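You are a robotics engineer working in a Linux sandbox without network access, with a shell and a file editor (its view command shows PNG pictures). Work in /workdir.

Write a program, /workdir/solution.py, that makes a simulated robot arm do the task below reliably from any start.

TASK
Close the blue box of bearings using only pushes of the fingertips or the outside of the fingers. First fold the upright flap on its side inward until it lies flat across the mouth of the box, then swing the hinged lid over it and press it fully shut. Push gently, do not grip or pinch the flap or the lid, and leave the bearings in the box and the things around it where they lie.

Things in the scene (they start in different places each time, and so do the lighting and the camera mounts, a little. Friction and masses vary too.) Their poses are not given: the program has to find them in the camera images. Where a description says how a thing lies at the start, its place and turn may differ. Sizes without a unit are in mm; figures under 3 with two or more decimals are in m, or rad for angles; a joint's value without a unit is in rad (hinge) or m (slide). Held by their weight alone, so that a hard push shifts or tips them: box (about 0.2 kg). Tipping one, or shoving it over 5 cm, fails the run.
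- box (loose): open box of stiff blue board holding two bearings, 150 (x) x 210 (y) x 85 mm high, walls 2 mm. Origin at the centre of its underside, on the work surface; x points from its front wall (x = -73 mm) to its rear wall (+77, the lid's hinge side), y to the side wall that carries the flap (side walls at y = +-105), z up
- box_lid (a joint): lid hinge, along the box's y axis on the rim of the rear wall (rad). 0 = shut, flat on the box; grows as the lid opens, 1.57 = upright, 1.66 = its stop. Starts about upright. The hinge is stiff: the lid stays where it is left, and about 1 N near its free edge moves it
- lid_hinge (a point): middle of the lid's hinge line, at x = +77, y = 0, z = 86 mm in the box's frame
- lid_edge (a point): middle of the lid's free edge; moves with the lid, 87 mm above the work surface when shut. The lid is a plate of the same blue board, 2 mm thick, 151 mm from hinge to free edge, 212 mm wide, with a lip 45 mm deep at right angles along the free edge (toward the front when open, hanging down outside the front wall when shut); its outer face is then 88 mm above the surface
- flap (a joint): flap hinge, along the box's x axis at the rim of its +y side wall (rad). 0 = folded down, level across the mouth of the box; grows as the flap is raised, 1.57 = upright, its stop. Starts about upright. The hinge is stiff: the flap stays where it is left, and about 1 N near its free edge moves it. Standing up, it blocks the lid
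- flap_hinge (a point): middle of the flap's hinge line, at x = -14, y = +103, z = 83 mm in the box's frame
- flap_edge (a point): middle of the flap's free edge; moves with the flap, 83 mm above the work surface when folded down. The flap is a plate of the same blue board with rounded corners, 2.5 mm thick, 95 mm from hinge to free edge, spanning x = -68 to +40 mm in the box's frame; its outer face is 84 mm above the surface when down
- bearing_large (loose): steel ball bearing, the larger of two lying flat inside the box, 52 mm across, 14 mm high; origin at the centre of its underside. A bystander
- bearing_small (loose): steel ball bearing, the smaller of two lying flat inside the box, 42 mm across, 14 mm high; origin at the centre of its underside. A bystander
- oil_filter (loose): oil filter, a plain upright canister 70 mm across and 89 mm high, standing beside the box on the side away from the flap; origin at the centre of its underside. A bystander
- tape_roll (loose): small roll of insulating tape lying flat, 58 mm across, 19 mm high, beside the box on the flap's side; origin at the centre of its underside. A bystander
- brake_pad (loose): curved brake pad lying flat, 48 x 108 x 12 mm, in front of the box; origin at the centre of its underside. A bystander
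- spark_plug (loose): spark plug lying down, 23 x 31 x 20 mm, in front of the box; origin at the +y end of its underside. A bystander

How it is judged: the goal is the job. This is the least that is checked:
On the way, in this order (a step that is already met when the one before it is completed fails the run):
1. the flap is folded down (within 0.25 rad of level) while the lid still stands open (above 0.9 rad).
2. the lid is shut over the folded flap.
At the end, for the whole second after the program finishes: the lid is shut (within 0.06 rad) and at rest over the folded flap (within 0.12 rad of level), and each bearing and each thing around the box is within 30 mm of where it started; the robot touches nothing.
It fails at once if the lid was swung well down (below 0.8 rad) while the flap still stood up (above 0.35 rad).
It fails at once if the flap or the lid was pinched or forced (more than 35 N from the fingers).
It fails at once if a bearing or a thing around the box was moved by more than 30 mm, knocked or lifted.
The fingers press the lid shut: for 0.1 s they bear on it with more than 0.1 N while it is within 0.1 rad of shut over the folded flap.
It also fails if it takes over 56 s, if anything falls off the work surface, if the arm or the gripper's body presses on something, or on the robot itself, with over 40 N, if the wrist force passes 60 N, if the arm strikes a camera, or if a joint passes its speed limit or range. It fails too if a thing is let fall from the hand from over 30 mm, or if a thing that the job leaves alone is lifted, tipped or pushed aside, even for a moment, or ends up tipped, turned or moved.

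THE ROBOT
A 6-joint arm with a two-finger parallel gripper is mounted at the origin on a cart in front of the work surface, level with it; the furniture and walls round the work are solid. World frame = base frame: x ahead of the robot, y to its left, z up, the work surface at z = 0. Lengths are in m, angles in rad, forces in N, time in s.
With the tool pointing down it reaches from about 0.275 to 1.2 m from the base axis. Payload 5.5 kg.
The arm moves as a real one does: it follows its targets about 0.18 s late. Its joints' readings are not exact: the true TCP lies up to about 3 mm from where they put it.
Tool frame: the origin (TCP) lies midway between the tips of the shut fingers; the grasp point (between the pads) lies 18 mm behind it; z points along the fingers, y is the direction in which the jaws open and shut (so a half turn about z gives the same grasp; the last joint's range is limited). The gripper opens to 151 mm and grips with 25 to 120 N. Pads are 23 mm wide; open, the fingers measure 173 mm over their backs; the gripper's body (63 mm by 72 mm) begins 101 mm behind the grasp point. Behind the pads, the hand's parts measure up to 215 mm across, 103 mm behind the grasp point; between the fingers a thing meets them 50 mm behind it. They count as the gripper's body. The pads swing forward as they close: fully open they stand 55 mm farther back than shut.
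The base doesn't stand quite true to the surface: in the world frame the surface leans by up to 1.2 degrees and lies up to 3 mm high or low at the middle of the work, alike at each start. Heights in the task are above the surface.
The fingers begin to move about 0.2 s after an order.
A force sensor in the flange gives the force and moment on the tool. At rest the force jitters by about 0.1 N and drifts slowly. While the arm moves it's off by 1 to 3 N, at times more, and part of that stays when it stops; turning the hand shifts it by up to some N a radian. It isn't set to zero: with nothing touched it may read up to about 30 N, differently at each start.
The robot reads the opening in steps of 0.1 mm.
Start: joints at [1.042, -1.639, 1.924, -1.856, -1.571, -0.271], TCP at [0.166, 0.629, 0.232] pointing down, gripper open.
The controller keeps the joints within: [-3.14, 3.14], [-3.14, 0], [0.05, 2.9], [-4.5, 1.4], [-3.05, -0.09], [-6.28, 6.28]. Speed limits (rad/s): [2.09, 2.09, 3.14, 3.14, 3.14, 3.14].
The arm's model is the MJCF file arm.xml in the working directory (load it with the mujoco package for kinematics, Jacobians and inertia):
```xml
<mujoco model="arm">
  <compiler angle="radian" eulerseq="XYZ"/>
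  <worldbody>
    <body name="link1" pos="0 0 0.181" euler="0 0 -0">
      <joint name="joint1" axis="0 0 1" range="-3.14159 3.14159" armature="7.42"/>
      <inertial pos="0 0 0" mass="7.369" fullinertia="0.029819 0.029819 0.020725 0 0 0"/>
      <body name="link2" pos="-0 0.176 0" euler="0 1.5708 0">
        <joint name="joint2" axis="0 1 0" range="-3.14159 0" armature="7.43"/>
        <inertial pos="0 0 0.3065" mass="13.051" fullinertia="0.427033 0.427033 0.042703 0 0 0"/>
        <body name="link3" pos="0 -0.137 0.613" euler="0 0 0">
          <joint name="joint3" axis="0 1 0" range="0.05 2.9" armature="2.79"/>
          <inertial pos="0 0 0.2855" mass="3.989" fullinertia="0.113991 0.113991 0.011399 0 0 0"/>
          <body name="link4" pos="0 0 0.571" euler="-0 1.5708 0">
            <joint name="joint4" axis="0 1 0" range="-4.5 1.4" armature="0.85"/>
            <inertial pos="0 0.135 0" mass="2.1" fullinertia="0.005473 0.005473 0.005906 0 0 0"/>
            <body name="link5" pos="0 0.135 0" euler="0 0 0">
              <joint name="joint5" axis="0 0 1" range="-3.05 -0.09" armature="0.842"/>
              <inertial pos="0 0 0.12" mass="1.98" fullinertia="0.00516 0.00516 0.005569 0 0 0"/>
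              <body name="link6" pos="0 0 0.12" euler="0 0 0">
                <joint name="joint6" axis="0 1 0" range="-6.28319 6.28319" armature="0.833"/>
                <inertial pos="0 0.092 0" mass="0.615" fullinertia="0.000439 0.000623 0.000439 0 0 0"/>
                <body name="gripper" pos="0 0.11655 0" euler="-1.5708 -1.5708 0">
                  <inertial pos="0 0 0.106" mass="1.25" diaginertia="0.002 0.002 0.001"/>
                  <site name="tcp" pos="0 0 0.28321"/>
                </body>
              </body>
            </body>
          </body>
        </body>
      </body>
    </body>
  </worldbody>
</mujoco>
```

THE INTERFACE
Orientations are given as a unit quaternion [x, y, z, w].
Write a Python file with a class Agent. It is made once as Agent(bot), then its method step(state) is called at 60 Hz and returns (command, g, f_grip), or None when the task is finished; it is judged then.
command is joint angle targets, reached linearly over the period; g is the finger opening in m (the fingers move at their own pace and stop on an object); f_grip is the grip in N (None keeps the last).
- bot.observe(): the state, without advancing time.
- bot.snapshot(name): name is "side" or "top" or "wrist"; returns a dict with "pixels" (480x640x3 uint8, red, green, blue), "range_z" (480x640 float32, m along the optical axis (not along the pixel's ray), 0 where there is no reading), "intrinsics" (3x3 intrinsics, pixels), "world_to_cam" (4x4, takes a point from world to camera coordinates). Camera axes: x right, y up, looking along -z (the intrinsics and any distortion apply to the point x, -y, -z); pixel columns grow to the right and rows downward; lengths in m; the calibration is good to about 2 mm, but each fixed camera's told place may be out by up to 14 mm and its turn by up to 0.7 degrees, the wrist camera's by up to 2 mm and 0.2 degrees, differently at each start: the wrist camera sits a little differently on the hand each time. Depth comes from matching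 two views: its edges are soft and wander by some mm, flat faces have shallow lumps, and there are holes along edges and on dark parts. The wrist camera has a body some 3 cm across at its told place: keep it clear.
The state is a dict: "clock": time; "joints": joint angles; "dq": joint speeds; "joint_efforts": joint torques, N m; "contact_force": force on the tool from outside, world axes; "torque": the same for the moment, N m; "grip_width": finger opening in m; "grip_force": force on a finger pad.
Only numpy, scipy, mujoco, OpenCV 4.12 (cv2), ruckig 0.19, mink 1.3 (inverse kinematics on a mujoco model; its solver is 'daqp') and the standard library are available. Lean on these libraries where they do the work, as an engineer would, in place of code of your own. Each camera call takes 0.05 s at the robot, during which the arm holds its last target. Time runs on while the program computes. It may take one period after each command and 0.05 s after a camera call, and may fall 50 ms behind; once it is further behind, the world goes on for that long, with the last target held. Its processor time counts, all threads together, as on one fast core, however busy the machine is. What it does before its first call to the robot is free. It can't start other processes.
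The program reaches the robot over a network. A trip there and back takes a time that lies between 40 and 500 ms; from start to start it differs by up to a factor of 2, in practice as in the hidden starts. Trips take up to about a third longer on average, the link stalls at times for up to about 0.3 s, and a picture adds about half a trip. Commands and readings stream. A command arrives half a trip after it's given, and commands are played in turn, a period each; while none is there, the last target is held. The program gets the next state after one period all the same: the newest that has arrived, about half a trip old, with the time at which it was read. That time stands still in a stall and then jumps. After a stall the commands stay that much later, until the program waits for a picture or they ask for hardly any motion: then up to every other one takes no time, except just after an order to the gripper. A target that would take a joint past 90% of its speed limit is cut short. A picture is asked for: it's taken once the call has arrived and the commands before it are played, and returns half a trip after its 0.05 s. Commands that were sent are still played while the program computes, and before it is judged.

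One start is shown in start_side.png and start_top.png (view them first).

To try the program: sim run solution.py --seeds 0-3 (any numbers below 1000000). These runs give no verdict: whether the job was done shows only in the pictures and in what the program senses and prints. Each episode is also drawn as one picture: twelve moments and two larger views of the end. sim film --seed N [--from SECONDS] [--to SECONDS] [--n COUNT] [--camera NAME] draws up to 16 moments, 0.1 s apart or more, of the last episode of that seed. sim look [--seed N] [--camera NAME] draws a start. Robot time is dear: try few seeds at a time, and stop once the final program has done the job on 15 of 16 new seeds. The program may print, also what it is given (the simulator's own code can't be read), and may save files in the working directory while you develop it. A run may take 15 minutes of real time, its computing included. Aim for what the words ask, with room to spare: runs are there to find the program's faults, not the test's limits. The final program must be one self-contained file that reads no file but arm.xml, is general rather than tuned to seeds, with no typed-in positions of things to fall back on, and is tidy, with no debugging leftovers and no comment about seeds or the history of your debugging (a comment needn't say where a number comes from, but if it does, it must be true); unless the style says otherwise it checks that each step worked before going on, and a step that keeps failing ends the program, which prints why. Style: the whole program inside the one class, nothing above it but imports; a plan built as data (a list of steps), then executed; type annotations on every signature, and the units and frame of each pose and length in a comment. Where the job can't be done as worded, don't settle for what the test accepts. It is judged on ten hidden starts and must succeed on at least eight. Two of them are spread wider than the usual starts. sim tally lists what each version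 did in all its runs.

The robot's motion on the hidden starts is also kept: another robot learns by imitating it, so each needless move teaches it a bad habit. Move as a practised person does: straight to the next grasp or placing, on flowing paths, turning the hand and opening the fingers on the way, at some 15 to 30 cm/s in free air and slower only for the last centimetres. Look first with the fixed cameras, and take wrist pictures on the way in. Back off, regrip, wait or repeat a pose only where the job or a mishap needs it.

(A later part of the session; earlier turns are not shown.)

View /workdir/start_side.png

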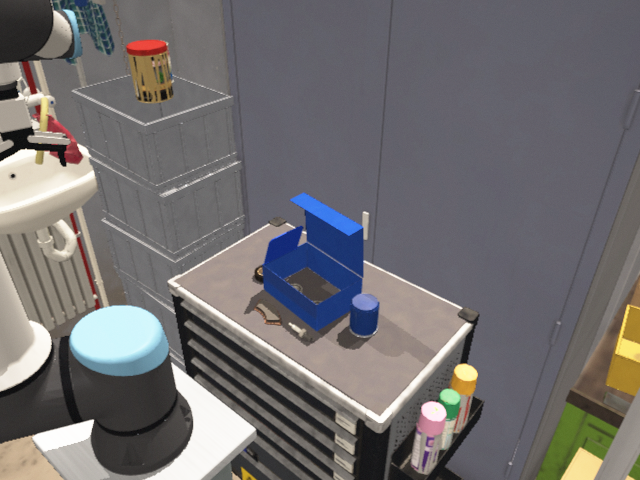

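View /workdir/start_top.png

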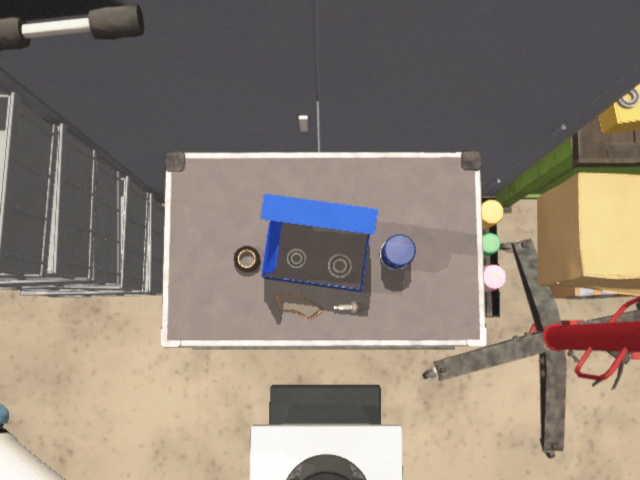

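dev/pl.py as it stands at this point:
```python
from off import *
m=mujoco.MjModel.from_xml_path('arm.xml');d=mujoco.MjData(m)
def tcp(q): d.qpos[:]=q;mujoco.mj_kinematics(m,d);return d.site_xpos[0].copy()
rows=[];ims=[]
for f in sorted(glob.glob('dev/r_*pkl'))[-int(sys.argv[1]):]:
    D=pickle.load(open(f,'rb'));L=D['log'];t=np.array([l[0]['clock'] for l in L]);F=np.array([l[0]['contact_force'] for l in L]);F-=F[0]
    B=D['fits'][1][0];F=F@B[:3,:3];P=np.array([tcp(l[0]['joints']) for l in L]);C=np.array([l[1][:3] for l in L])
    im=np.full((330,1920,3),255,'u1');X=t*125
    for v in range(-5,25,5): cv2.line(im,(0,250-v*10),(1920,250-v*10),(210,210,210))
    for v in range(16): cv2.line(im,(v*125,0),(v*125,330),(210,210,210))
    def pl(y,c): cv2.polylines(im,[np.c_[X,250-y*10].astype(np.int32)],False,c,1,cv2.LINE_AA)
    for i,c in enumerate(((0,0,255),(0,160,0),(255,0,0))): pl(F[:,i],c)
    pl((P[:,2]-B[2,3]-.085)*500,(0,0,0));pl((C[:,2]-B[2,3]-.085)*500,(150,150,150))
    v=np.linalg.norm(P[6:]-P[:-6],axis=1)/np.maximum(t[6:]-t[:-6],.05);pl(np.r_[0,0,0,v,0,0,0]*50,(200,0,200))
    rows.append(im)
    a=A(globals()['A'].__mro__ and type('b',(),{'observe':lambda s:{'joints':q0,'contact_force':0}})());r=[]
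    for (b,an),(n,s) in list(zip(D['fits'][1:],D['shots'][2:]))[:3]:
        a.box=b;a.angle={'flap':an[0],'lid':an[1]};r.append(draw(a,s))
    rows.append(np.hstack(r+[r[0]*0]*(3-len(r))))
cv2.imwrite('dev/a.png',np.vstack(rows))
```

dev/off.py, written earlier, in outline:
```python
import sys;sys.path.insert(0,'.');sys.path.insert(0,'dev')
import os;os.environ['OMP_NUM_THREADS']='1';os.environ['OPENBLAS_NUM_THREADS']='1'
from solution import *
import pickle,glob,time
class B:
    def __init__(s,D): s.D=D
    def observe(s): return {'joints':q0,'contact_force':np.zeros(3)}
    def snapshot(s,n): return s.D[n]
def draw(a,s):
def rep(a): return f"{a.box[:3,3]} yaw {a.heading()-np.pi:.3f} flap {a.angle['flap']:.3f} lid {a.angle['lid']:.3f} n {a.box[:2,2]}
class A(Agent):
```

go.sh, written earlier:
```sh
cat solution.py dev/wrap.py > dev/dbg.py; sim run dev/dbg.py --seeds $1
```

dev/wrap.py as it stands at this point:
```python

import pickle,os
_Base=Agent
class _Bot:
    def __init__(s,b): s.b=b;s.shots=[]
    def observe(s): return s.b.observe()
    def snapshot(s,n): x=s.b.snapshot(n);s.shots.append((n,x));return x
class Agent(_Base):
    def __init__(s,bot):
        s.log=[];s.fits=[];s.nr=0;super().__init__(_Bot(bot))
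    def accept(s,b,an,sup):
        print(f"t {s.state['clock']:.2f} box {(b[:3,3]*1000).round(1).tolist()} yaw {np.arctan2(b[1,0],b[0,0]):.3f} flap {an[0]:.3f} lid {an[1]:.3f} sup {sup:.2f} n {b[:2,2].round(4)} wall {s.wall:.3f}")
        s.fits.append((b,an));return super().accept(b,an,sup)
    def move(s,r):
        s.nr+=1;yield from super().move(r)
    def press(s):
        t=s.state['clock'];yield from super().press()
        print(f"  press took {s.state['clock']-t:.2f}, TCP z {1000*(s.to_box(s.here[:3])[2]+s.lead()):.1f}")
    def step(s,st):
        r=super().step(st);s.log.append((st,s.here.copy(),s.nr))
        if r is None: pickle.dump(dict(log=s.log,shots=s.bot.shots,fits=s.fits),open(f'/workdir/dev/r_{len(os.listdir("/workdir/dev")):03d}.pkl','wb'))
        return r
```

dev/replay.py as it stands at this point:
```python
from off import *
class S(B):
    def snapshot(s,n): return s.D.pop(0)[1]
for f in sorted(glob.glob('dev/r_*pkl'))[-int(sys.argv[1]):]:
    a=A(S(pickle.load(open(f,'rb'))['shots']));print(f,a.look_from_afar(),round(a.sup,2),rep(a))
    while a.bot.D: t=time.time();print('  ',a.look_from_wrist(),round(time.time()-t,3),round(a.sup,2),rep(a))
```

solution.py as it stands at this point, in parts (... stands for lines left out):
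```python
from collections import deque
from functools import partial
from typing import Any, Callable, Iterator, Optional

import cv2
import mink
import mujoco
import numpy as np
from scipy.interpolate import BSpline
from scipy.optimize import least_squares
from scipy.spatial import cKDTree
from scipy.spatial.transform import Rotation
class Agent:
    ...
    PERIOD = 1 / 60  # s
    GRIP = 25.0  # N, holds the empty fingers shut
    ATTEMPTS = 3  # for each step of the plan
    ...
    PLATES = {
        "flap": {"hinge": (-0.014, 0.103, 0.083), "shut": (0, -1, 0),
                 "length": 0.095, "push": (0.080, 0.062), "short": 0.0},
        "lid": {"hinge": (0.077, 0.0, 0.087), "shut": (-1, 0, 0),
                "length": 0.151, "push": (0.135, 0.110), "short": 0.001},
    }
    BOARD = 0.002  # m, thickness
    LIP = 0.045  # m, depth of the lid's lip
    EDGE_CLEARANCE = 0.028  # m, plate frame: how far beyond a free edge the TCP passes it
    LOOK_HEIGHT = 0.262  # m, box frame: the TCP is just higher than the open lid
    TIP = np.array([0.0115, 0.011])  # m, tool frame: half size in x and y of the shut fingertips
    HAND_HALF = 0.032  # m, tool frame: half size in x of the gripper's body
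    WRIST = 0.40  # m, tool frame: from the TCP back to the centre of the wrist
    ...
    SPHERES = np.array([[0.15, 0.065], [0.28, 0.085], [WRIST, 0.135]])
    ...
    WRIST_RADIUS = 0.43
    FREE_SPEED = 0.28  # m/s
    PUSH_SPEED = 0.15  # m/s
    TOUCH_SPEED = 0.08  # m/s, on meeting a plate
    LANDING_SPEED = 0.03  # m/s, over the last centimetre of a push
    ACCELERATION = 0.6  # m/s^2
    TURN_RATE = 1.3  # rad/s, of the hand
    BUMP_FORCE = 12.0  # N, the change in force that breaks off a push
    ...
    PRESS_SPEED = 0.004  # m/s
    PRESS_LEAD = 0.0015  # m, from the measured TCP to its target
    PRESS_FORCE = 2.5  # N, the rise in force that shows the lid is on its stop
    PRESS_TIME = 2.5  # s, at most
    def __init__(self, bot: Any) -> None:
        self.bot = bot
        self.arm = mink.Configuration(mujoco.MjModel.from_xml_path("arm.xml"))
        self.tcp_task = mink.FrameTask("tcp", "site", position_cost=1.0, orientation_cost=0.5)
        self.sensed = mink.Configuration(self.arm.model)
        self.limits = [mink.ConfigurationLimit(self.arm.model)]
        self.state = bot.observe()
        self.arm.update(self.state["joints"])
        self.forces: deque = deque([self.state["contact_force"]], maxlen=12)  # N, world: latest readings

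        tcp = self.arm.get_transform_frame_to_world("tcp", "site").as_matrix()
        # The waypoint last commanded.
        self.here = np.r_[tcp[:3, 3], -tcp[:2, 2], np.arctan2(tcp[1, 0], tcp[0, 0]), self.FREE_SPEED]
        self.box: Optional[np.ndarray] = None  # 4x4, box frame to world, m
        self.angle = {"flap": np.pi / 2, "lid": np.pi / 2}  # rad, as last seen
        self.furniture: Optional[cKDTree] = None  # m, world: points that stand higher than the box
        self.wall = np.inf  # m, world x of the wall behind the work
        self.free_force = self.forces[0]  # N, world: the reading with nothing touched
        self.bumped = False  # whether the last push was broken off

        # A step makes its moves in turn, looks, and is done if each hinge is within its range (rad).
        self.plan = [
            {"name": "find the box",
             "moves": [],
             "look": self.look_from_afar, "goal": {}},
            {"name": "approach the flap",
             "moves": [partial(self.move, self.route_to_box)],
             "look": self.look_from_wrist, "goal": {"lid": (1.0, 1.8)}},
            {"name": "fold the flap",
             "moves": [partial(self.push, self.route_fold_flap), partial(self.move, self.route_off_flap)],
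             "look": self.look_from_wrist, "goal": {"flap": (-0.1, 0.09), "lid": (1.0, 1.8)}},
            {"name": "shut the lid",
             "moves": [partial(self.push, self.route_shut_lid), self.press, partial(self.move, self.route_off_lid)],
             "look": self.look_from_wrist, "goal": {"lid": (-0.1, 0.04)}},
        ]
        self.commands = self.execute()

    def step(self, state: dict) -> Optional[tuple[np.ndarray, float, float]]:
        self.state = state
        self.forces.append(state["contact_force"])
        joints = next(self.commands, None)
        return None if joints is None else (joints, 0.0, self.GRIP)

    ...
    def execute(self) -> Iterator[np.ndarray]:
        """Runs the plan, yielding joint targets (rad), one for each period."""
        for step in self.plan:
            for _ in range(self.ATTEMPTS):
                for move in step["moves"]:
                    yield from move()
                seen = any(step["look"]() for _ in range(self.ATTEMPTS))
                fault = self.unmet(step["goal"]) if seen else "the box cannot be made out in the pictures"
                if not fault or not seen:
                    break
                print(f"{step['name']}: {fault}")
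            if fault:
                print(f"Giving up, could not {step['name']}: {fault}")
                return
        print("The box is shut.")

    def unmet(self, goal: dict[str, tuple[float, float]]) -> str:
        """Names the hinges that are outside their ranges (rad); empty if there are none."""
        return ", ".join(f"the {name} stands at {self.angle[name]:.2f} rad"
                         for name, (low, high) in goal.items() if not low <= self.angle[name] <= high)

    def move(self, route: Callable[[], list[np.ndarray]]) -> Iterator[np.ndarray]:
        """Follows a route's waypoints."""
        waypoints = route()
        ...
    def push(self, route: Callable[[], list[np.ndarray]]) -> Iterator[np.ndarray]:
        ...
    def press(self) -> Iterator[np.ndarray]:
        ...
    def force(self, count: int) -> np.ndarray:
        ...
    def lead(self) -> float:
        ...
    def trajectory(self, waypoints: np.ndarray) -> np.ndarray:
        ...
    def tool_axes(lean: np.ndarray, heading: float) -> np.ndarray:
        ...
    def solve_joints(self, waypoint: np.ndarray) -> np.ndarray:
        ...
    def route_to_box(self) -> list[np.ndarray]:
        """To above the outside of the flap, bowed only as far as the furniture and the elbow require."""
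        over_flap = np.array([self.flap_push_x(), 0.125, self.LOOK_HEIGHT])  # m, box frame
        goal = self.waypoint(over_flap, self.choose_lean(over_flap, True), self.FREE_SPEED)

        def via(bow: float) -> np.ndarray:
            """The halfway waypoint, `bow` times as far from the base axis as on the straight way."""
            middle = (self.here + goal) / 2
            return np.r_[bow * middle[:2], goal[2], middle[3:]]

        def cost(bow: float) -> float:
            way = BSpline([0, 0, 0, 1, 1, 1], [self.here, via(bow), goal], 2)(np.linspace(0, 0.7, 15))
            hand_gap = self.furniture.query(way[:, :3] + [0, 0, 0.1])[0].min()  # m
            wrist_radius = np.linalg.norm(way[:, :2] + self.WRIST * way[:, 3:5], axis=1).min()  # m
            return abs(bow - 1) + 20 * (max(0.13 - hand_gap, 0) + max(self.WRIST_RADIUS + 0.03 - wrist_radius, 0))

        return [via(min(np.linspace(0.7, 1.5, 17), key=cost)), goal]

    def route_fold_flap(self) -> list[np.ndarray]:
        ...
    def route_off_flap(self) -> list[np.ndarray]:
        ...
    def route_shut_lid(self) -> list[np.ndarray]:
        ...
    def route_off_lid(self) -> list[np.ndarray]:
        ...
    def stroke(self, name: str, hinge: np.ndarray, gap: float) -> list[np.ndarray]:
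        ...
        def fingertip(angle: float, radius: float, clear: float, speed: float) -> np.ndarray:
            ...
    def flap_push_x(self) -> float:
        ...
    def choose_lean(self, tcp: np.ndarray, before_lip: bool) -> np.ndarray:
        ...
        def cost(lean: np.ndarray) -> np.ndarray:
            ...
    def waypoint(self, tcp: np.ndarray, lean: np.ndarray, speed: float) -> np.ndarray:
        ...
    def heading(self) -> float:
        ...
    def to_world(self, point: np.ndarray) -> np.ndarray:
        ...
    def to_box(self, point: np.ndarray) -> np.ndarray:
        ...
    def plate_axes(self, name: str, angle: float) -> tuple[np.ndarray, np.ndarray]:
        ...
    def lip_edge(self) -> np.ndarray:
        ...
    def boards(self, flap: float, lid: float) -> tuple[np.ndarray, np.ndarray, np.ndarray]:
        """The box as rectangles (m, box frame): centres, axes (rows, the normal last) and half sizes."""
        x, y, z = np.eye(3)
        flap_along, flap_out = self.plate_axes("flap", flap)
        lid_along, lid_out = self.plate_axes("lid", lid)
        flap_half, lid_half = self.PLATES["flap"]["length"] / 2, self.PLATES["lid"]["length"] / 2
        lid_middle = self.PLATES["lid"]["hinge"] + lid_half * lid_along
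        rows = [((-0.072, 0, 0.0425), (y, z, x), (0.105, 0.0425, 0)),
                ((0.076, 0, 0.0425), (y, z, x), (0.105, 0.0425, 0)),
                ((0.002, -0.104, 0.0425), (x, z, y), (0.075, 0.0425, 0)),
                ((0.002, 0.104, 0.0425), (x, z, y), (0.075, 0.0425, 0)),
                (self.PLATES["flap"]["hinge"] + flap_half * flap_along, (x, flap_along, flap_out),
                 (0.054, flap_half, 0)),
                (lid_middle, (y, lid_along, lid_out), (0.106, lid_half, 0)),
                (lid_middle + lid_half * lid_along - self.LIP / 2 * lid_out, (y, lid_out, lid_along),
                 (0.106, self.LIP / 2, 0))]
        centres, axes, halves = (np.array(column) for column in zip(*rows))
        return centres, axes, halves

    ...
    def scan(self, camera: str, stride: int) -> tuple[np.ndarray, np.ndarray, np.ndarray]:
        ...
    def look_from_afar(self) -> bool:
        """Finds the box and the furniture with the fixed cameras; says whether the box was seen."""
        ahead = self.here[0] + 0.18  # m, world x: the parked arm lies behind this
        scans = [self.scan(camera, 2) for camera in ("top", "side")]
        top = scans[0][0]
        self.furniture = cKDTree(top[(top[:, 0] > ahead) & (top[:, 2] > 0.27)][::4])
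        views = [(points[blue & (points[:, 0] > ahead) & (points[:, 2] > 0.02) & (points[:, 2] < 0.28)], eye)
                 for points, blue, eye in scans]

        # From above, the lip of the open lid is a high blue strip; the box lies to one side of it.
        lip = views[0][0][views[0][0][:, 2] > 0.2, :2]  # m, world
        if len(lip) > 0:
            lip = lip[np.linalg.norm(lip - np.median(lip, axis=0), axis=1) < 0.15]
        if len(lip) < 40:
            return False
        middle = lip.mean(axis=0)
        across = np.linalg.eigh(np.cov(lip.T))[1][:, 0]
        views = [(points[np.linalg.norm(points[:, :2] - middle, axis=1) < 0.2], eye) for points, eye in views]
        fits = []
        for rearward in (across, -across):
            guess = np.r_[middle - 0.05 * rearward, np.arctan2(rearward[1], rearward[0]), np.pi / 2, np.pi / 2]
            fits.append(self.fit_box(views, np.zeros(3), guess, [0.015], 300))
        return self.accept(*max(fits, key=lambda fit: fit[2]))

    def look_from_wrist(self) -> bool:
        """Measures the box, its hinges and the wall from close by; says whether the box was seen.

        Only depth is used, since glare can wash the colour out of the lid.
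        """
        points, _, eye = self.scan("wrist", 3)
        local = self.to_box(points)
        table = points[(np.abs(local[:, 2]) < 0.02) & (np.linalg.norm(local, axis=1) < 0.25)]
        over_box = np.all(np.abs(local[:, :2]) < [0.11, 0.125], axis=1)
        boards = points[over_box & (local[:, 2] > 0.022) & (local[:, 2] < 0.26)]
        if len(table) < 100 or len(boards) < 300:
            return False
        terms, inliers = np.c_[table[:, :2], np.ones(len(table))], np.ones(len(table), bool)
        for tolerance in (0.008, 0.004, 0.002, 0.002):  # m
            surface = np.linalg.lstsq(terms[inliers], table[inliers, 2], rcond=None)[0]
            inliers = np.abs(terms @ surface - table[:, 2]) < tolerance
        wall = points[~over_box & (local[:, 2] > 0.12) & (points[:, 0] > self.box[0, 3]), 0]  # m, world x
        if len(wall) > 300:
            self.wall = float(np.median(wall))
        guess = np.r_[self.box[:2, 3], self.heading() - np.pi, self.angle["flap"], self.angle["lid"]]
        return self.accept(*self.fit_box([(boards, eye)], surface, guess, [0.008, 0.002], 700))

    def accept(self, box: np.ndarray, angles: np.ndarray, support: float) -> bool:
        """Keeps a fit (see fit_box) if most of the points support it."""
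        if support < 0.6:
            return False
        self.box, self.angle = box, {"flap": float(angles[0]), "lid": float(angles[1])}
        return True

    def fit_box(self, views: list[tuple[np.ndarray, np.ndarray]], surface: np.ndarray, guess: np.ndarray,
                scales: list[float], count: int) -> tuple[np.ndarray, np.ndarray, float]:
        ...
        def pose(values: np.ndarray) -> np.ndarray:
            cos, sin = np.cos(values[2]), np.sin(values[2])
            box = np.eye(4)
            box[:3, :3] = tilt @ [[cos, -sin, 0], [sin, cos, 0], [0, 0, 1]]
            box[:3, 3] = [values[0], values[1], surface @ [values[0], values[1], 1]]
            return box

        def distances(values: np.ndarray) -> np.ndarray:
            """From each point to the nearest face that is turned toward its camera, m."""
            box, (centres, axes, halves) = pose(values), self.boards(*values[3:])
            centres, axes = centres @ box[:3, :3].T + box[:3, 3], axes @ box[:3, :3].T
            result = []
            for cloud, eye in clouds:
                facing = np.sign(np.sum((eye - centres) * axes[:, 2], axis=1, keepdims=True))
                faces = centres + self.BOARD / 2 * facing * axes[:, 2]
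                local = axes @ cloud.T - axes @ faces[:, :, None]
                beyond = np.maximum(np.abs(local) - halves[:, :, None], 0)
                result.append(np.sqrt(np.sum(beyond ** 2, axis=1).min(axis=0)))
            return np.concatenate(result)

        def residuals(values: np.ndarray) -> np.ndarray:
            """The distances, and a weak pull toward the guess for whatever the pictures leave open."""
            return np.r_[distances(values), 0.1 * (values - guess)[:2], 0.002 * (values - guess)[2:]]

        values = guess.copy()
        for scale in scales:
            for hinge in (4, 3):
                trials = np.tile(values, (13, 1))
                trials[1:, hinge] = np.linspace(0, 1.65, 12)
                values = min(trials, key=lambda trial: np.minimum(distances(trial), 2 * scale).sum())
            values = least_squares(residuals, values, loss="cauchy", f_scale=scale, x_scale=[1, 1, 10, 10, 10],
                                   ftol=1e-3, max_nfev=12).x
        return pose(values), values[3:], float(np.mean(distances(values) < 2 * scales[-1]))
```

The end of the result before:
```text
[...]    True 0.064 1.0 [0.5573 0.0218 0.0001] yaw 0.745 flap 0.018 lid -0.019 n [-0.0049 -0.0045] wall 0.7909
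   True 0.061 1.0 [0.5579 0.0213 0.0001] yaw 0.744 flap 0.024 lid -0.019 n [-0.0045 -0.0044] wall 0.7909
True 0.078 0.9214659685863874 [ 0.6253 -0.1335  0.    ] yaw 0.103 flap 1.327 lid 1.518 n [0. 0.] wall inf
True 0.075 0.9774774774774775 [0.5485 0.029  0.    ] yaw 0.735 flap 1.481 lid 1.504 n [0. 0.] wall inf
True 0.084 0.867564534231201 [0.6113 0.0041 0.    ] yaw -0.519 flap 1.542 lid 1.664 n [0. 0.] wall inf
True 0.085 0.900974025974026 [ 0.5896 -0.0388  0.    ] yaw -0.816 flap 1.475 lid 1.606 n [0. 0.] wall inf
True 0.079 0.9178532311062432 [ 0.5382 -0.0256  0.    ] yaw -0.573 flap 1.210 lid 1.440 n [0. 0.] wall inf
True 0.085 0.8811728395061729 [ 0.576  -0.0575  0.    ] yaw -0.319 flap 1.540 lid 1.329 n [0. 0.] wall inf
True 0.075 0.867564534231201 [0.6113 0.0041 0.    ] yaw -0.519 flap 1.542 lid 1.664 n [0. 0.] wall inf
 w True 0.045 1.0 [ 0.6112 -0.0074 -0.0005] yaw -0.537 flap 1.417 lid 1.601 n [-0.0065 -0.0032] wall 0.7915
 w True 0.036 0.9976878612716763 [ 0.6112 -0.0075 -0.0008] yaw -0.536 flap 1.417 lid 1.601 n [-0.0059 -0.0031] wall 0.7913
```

```bash
cd /workdir; sh dev/go.sh 10,24,26,33; python dev/pl.py 4; python -c "
import cv2;i=cv2.imread('dev/a.png');cv2.imwrite('dev/a.png',cv2.resize(i,None,fx=.65,fy=.65,interpolation=cv2.INTER_AREA))"
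```

View /workdir/dev/a.png

```text
seed 10: ran (14.72 s)
  peaks (forces smoothed over 0.04 s; joint_speed as a share of its limit): {'wrist_N': 10.97, 'joint_speed': 0.27}
  printed:
    t 0.00 box [583.4, -109.2, 0.0] yaw -0.863 flap 1.472 lid 1.394 sup 0.89 n [0. 0.] wall inf
    t 3.56 box [582.1, -123.7, 1.7] yaw -0.831 flap 1.367 lid 1.449 sup 0.99 n [-0.0043  0.0011] wall 0.787
    t 7.28 box [581.0, -123.4, 0.8] yaw -0.827 flap 0.025 lid 1.450 sup 0.98 n [-0.0021 -0.0008] wall 0.786
      press took 1.80, TCP z 85.2
    t 13.12 box [576.2, -123.3, 0.3] yaw -0.835 flap 0.024 lid -0.025 sup 0.99 n [-0.0018 -0.0008] wall 0.787
    The box is shut.
seed 24: ran (18.07 s)
  peaks (forces smoothed over 0.04 s; joint_speed as a share of its limit): {'wrist_N': 8.52, 'joint_speed': 0.44}
  printed:
    t 0.00 box [621.7, -67.9, 0.0] yaw 0.146 flap 2.192 lid 1.425 sup 0.92 n [0. 0.] wall inf
    t 3.35 box [616.4, -60.8, 4.3] yaw 0.123 flap 1.367 lid 1.531 sup 0.95 n [-0.0049 -0.0011] wall 0.784
    t 6.78 box [614.7, -60.6, 3.5] yaw 0.120 flap 0.013 lid 0.004 sup 0.69 n [-0.0035 -0.0015] wall 0.784
    fold the flap: the lid stands at 0.00 rad
    t 10.03 box [615.8, -61.0, 3.5] yaw 0.124 flap 0.037 lid 1.537 sup 0.97 n [-0.0036 -0.0016] wall 0.784
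      press took 2.22, TCP z 82.7
    t 16.50 box [612.2, -61.0, 2.4] yaw 0.129 flap 0.011 lid -0.028 sup 1.00 n [-0.0033 -0.0015] wall 0.784
    The box is shut.
seed 26: stopped at 4.29 s: the force at the wrist passed 60 N (4.29 s, 0.05 s of it while the program computed)
  peaks (forces smoothed over 0.04 s; joint_speed as a share of its limit): {'wrist_N': 61.29, 'joint_speed': 0.54}
  printed:
    t 0.00 box [583.9, -8.5, 0.0] yaw 0.748 flap -2.245 lid 1.370 sup 0.96 n [0. 0.] wall inf
    t 3.24 box [581.0, -24.5, 3.1] yaw 0.663 flap 4.293 lid 1.538 sup 0.82 n [-0.0065 -0.0043] wall 0.789
seed 33: ran (13.62 s)
  peaks (forces smoothed over 0.04 s; joint_speed as a share of its limit): {'wrist_N': 8.92, 'joint_speed': 0.47}
  printed:
    t 0.00 box [482.0, 17.7, 0.0] yaw -0.073 flap 1.591 lid 1.583 sup 0.85 n [0. 0.] wall inf
    t 2.87 box [483.3, 21.1, 1.4] yaw -0.128 flap 1.396 lid 1.503 sup 0.97 n [-0.0055 -0.0013] wall 0.788
    t 6.44 box [482.9, 20.1, 0.8] yaw -0.129 flap 0.013 lid 1.495 sup 1.00 n [-0.0042 -0.0016] wall 0.788
      press took 1.39, TCP z 85.3
    t 12.01 box [479.0, 19.3, 0.5] yaw -0.131 flap 0.022 lid -0.021 sup 0.99 n [-0.0041 -0.0019] wall 0.788
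    The box is shut.
seed 10 drawn, picture: /workdir/pics/film_15_10.png
seed 24 drawn, picture: /workdir/pics/film_15_24.png
seed 26 drawn, picture: /workdir/pics/film_15_26.png
seed 33 drawn, picture: /workdir/pics/film_15_33.png
4 run
```

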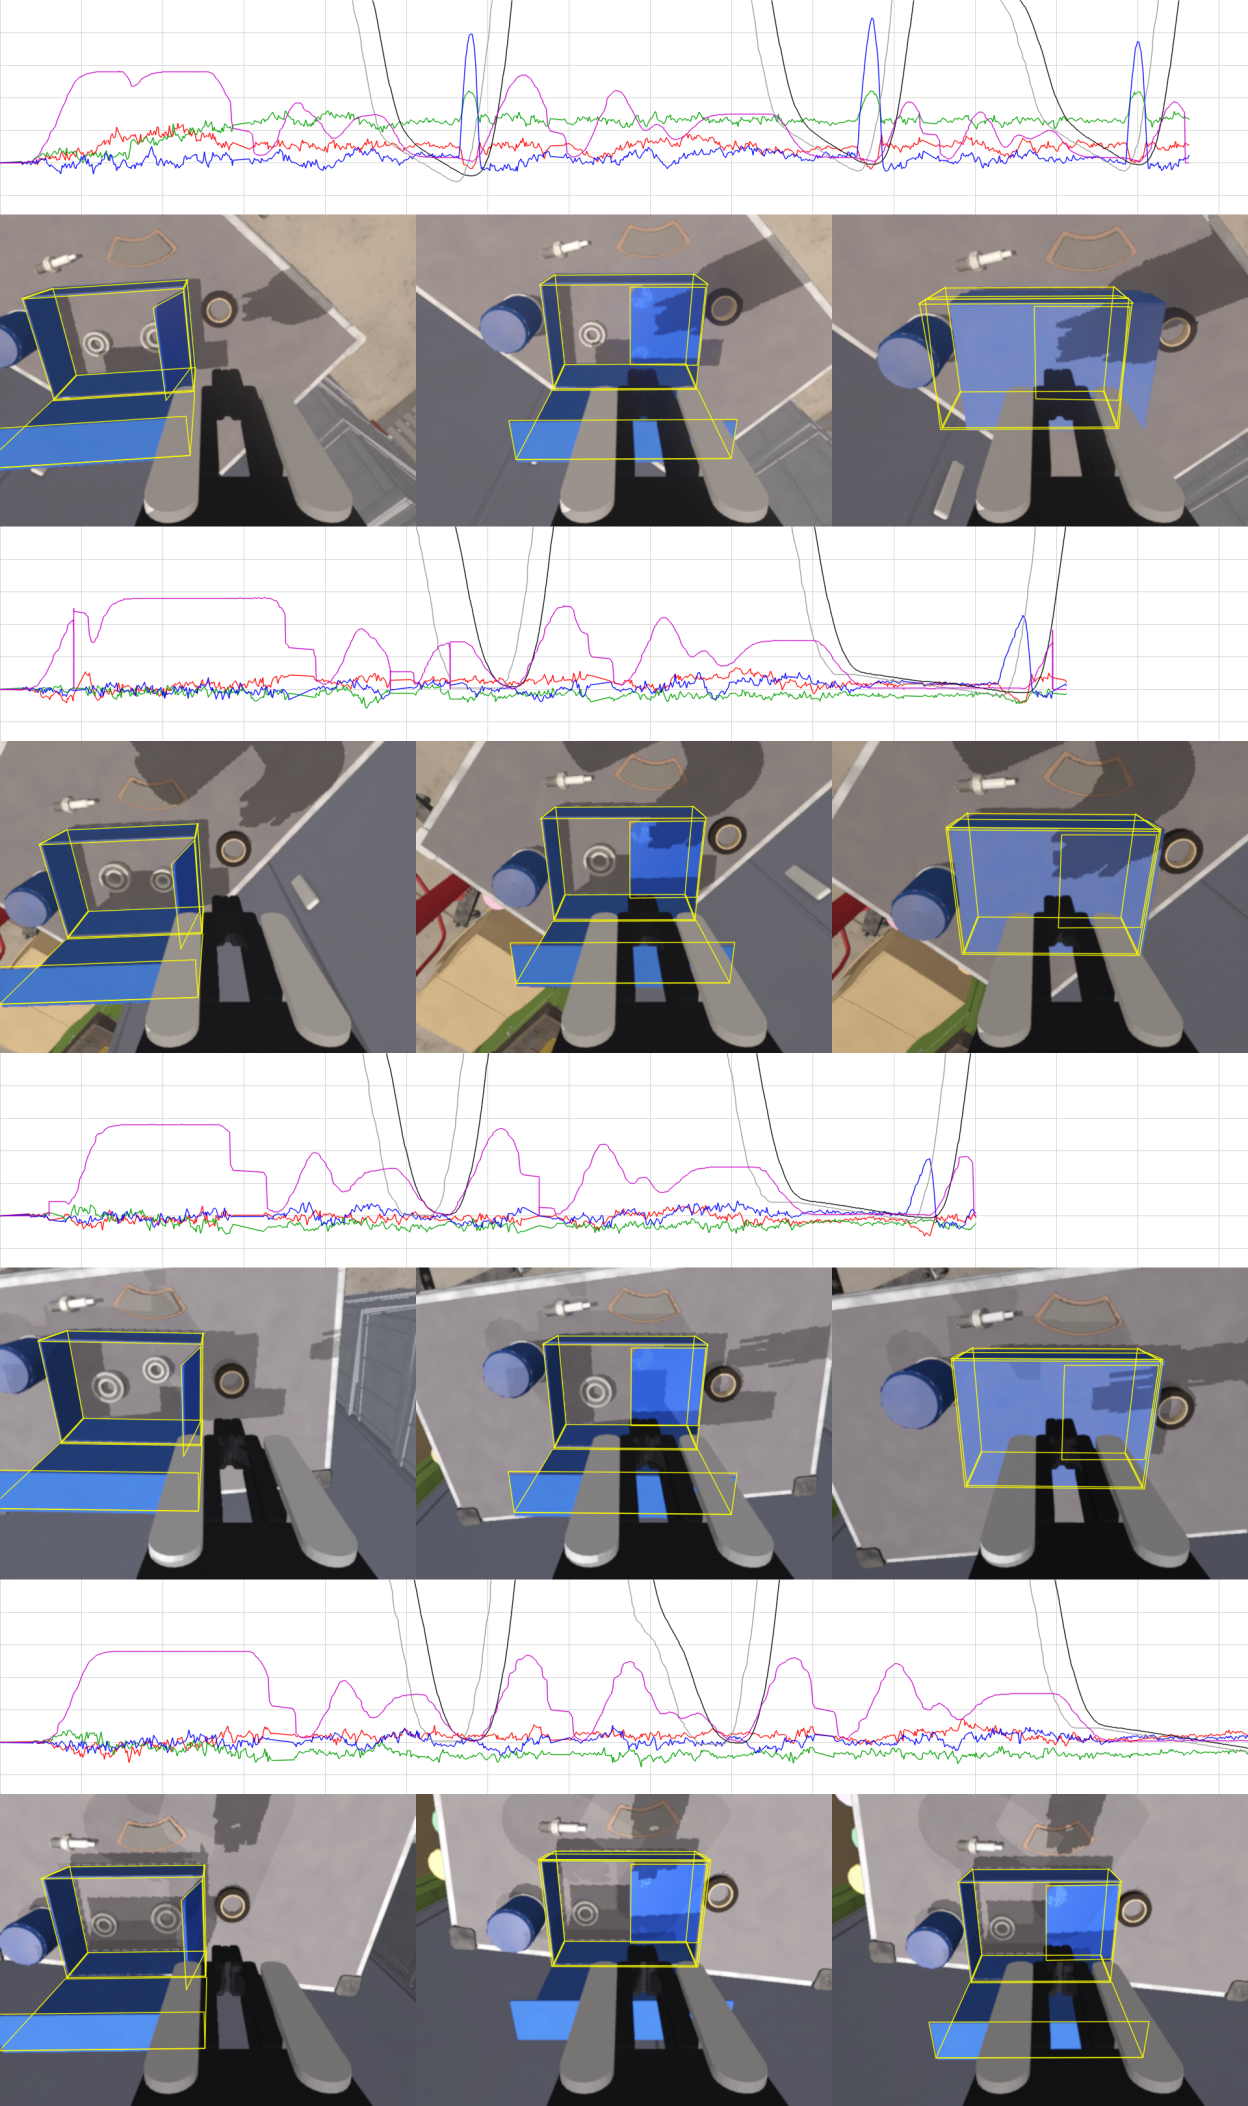

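```bash
cd /workdir; cat > dev/ed.py <<'E'
s=open('solution.py').read()
def between(a,b,new):
    global s
    i=s.index(a);j=s.index(b,i) if b else len(s);s=s[:i]+new+s[j:]
def rep(a,b):
    global s
    assert a in s,a
    s=s.replace(a,b)
def save(): open('solution.py','w').write(s)
E
cd dev; cat > p1.py <<'E'
from ed import *
between('        def distances(',None,'''        def distances(values: np.ndarray) -> np.ndarray:
            """From each board (rows), on the face turned toward the camera, to each point (columns), m."""
            box, (centres, axes, halves) = pose(values), self.boards(*values[3:])
            centres, axes = centres @ box[:3, :3].T + box[:3, 3], axes @ box[:3, :3].T
            result = []
            for cloud, eye in clouds:
                facing = np.sign(np.sum((eye - centres) * axes[:, 2], axis=1, keepdims=True))
                faces = centres + self.BOARD / 2 * facing * axes[:, 2]
                local = axes @ cloud.T - axes @ faces[:, :, None]
                result.append(np.linalg.norm(np.maximum(np.abs(local) - halves[:, :, None], 0), axis=1))
            return np.hstack(result)

        def residuals(values: np.ndarray) -> np.ndarray:
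            """The distances, and a weak pull toward the guess for whatever the pictures leave open."""
            return np.r_[distances(values).min(axis=0), 0.1 * (values - guess)[:2], 0.002 * (values - guess)[2:]]

        values, trials = guess.copy(), np.linspace(0, 1.6, 17)  # rad
        bounds = ([-np.inf] * 3 + [-0.06, -0.06], [np.inf] * 3 + [1.62, 1.7])
        for scale in scales:
            # Both hinges are searched together, or a shut lid could pass for a folded flap.
            swept = np.minimum([distances(np.r_[values[:3], angle, angle]) for angle in trials], 2 * scale)
            with_flap, lid = swept[:, :5].min(axis=1), swept[:, 5:].min(axis=1)
            costs = np.minimum(with_flap[:, None], lid[None]).sum(axis=2)
            values[3:] = trials[list(np.unravel_index(costs.argmin(), costs.shape))]
            values = least_squares(residuals, values, bounds=bounds, loss="cauchy", f_scale=scale,
                                   x_scale=[1, 1, 10, 10, 10], ftol=1e-3, max_nfev=12).x

        on_board = distances(values) < 2 * scales[-1]
        if np.mean(on_board[4] & (on_board.sum(axis=0) == 1)) < 0.02:
            values[3] = np.pi / 2  # a flap that is edge-on or hidden counts as upright
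        return pose(values), values[3:], float(on_board.any(axis=0).mean())
''')
rep('''"""The box as rectangles (m, box frame): centres, axes (rows, the normal last) and half sizes."""''','''"""The four walls, the flap, the lid and its lip as rectangles, for the hinges' angles (rad).

        Returns their centres, axes (rows, the normal last) and half sizes (m, box frame).
        """''')
rep("[0.008, 0.002], 700","[0.012, 0.005, 0.002], 600")
rep("[0.015], 300","[0.02, 0.012], 200")
rep("self.flap_push_x(), 0.125","self.flap_push_x(), 0.145")
rep("[0.11, 0.125]","[0.115, 0.13]")
between("        # A step makes its moves","        self.commands",'''        # A step makes its moves in turn and then looks. "needs" and "goal" give the ranges (rad) that the
        # hinges must be within before and after it.
        lid_open, lid_shut, flap_down = {"lid": (1.0, 1.8)}, {"lid": (-0.1, 0.03)}, {"flap": (-0.1, 0.09)}
        self.plan = [
            {"name": "find the box", "needs": {}, "goal": {}, "look": self.look_from_afar,
             "moves": []},
            {"name": "approach the flap", "needs": {}, "goal": {}, "look": self.look_from_wrist,
             "moves": [partial(self.move, self.route_to_box)]},
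            {"name": "fold the flap", "needs": lid_open, "goal": flap_down, "look": self.look_from_wrist,
             "moves": [partial(self.push, self.route_fold_flap), partial(self.move, self.route_off_flap)]},
            {"name": "shut the lid", "needs": {}, "goal": lid_shut, "look": self.look_from_wrist,
             "moves": [partial(self.push, self.route_shut_lid), self.press, partial(self.move, self.route_off_lid)]},
        ]
''')
between("        for step in self.plan:","    def unmet",'''        for step in self.plan:
            fault = yield from self.attempt(step)
            if fault:
                print(f"Giving up, could not {step['name']}: {fault}.")
                return
        print("The box is shut.")

    def attempt(self, step: dict) -> Generator[np.ndarray, None, str]:
        """Tries a step until it works, yielding joint targets (rad). Returns what is wrong, if anything."""
        for _ in range(self.ATTEMPTS):
            if fault := self.unmet(step["needs"]):
                return fault
            for move in step["moves"]:
                yield from move()
            if not any(step["look"]() for _ in range(self.ATTEMPTS)):
                return "the box cannot be made out in the pictures"
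            if not (fault := self.unmet(step["goal"])):
                break
            print(f"After trying to {step['name']}, {fault}.")
        return fault

''')
rep("Callable, Iterator","Callable, Generator, Iterator")
rep("def unmet(self, goal:","def unmet(self, ranges:");rep("in goal.items()","in ranges.items()")
rep("support < 0.6","support < 0.75")
save()
E
cd ..; python dev/p1.py; python - <<'E'
w=open('dev/wrap.py').read()
w=w.replace("s.log=[];","s.fn=f'/workdir/dev/r_{100+len(os.listdir(\"/workdir/dev\")):03d}.pkl';s.log=[];")
w=w.replace("""open(f'/workdir/dev/r_{len(os.listdir("/workdir/dev")):03d}.pkl','wb'))""","open(s.fn,'wb'))")
w=w.replace("s.fits.append((b,an));","s.fits.append((b,an))\n        if len(s.fits)==2: pickle.dump(dict(log=[],shots=s.bot.shots,fits=s.fits),open(s.fn,'wb'))\n        ")
open('dev/wrap.py','w').write(w)
E
python dev/replay.py 5; python dev/off.py
cat > dev/rob.py <<'E'
from off import *
class S(B):
    def snapshot(s,n): return s.D
rng=np.random.default_rng(0)
for f in sorted(glob.glob('dev/r_*pkl'))[-int(sys.argv[1]):]:
  D=pickle.load(open(f,'rb'))
  for k in(2,3,len(D['shots'])-1):
    a=A(S(D['shots'][k][1]));a.box=D['fits'][1][0];a.look_from_wrist();b0=a.box.copy();an=dict(a.angle);E=[]
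    for i in range(12):
        a.box=b0.copy();m=1 if k==2 else .4;th=rng.uniform(0,6.3);a.box[:2,3]+=m*.03*np.array([np.cos(th),np.sin(th)]);a.box[:3,:3]=Rotation.from_euler('z',m*rng.uniform(-.15,.15)).as_matrix()@b0[:3,:3];a.angle={'flap':1.57,'lid':1.5}
        ok=a.look_from_wrist();E.append([not ok,1000*np.linalg.norm(a.box[:3,3]-b0[:3,3]),abs(a.angle['flap']-an['flap']),abs(a.angle['lid']-an['lid']),1-a.sup])
    print(f,k,np.max(E,0))
E
python dev/rob.py 5
```

```text
dev/r_026.pkl True 0.86 [0.6128 0.0062 0.    ] yaw -0.521 flap 1.499 lid 1.664 n [0. 0.] wall inf
   True 0.11 1.0 [ 0.6114 -0.0075 -0.0006] yaw -0.538 flap 1.422 lid 1.599 n [-0.0076 -0.0022] wall 0.7919
   True 0.091 0.98 [ 0.6114 -0.0082 -0.001 ] yaw -0.537 flap -0.034 lid 1.597 n [-0.0051 -0.0033] wall 0.7917
   True 0.115 0.98 [ 0.61   -0.005  -0.0007] yaw -0.549 flap 1.571 lid -0.019 n [-0.0054 -0.0029] wall 0.7917
dev/r_027.pkl True 0.97 [0.5464 0.0312 0.    ] yaw 0.731 flap 1.429 lid 1.508 n [0. 0.] wall inf
   True 0.081 1.0 [0.5597 0.0234 0.001 ] yaw 0.742 flap 1.307 lid 1.521 n [-0.0068 -0.0034] wall 0.7919
   True 0.074 0.99 [0.5596 0.0232 0.0003] yaw 0.745 flap -0.039 lid 1.522 n [-0.0054 -0.0044] wall 0.7910
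   True 0.078 0.98 [0.5582 0.021  0.0002] yaw 0.745 flap 1.571 lid -0.020 n [-0.0046 -0.0042] wall 0.7910
   True 0.067 0.99 [0.5576 0.0213 0.0001] yaw 0.754 flap 1.571 lid -0.019 n [-0.0044 -0.0046] wall 0.7909
   True 0.073 0.99 [0.5586 0.0201 0.0001] yaw 0.747 flap 1.571 lid -0.020 n [-0.0049 -0.0045] wall 0.7909
   True 0.087 0.99 [0.5581 0.021  0.0001] yaw 0.752 flap 1.571 lid -0.020 n [-0.0045 -0.0044] wall 0.7909
dev/r_030.pkl True 0.88 [ 0.5832 -0.1069  0.    ] yaw -0.870 flap 1.438 lid 1.402 n [0. 0.] wall inf
   True 0.09 1.0 [ 0.5821 -0.1238  0.0017] yaw -0.831 flap 1.368 lid 1.448 n [-0.0043  0.0011] wall 0.7874
   True 0.061 0.96 [ 0.5807 -0.1236  0.0008] yaw -0.826 flap 0.024 lid 1.444 n [-0.0021 -0.0008] wall 0.7864
   True 0.078 0.98 [ 0.576  -0.1233  0.0003] yaw -0.834 flap 1.571 lid -0.024 n [-0.0018 -0.0007] wall 0.7865
dev/r_031.pkl True 0.82 [0.4819 0.0223 0.    ] yaw -0.098 flap 1.484 lid 1.591 n [0. 0.] wall inf
   True 0.049 0.97 [0.4833 0.021  0.0014] yaw -0.128 flap 1.397 lid 1.503 n [-0.0056 -0.0013] wall 0.7880
   True 0.056 0.97 [0.4828 0.0201 0.0008] yaw -0.128 flap 0.012 lid 1.494 n [-0.0042 -0.0016] wall 0.7880
   True 0.077 0.96 [0.4788 0.0178 0.0005] yaw -0.127 flap 1.571 lid -0.022 n [-0.0041 -0.0019] wall 0.7880
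dev/r_032.pkl True 0.88 [ 0.6213 -0.0657  0.    ] yaw 0.147 flap 1.567 lid 1.419 n [0. 0.] wall inf
   True 0.06 0.93 [ 0.6163 -0.0607  0.0043] yaw 0.123 flap 1.363 lid 1.536 n [-0.0049 -0.001 ] wall 0.7844
   True 0.075 0.97 [ 0.6154 -0.061   0.0035] yaw 0.132 flap 0.049 lid 1.526 n [-0.0035 -0.0015] wall 0.7840
   True 0.062 0.97 [ 0.6157 -0.0612  0.0035] yaw 0.123 flap 0.037 lid 1.539 n [-0.0036 -0.0016] wall 0.7837
   True 0.085 0.98 [ 0.6132 -0.0657  0.0024] yaw 0.116 flap 1.571 lid -0.028 n [-0.0034 -0.0015] wall 0.7839
True 0.181 0.8988235294117647 [ 0.625  -0.1311  0.    ] yaw 0.109 flap 1.293 lid 1.520 n [0. 0.] wall inf
True 0.162 0.9707207207207207 [0.5464 0.0312 0.    ] yaw 0.731 flap 1.429 lid 1.508 n [0. 0.] wall inf
True 0.176 0.856858846918489 [0.6128 0.0062 0.    ] yaw -0.521 flap 1.499 lid 1.664 n [0. 0.] wall inf
True 0.157 0.8993135011441648 [ 0.5917 -0.0396  0.    ] yaw -0.805 flap 1.472 lid 1.595 n [0. 0.] wall inf
True 0.105 0.9117647058823529 [ 0.5371 -0.0232  0.    ] yaw -0.554 flap 1.206 lid 1.455 n [0. 0.] wall inf
True 0.103 0.8637413394919169 [ 0.5771 -0.0557  0.    ] yaw -0.333 flap 1.486 lid 1.321 n [0. 0.] wall inf
True 0.109 0.856858846918489 [0.6128 0.0062 0.    ] yaw -0.521 flap 1.499 lid 1.664 n [0. 0.] wall inf
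 w True 0.068 0.9984423676012462 [ 0.6112 -0.0074 -0.0005] yaw -0.537 flap 1.417 lid 1.601 n [-0.0066 -0.0031] wall 0.7915
 w True 0.05 0.96996996996997 [ 0.6112 -0.0076 -0.0008] yaw -0.536 flap 1.571 lid 1.601 n [-0.0059 -0.0031] wall 0.7913
dev/r_026.pkl 2 [0.     0.3283 0.0057 0.0033 0.0968]
dev/r_026.pkl 3 [0.     0.2791 0.0021 0.0015 0.0603]
dev/r_026.pkl 4 [0.     5.0535 0.     0.0004 0.0674]
dev/r_027.pkl 2 [0.     0.3786 0.0061 0.0022 0.0886]
dev/r_027.pkl 3 [0.     0.272  0.0014 0.0009 0.0549]
dev/r_027.pkl 7 [0.     4.6515 0.     0.0005 0.0594]
dev/r_030.pkl 2 [0.     0.2792 0.0051 0.0031 0.0787]
dev/r_030.pkl 3 [0.     0.1982 0.0013 0.0102 0.0782]
dev/r_030.pkl 4 [ 0.     11.7979  0.      0.0006  0.1113]
dev/r_031.pkl 2 [0.     0.3803 0.0066 0.003  0.1147]
dev/r_031.pkl 3 [0.     0.4538 0.0045 0.0031 0.0927]
dev/r_031.pkl 4 [ 0.     18.9404  0.      0.0037  0.1215]
dev/r_032.pkl 2 [0.     0.3045 0.007  0.0035 0.1109]
dev/r_032.pkl 3 [0.     0.4895 0.0014 0.0073 0.072 ]
dev/r_032.pkl 5 [0.     4.4701 0.     0.0009 0.0653]
```

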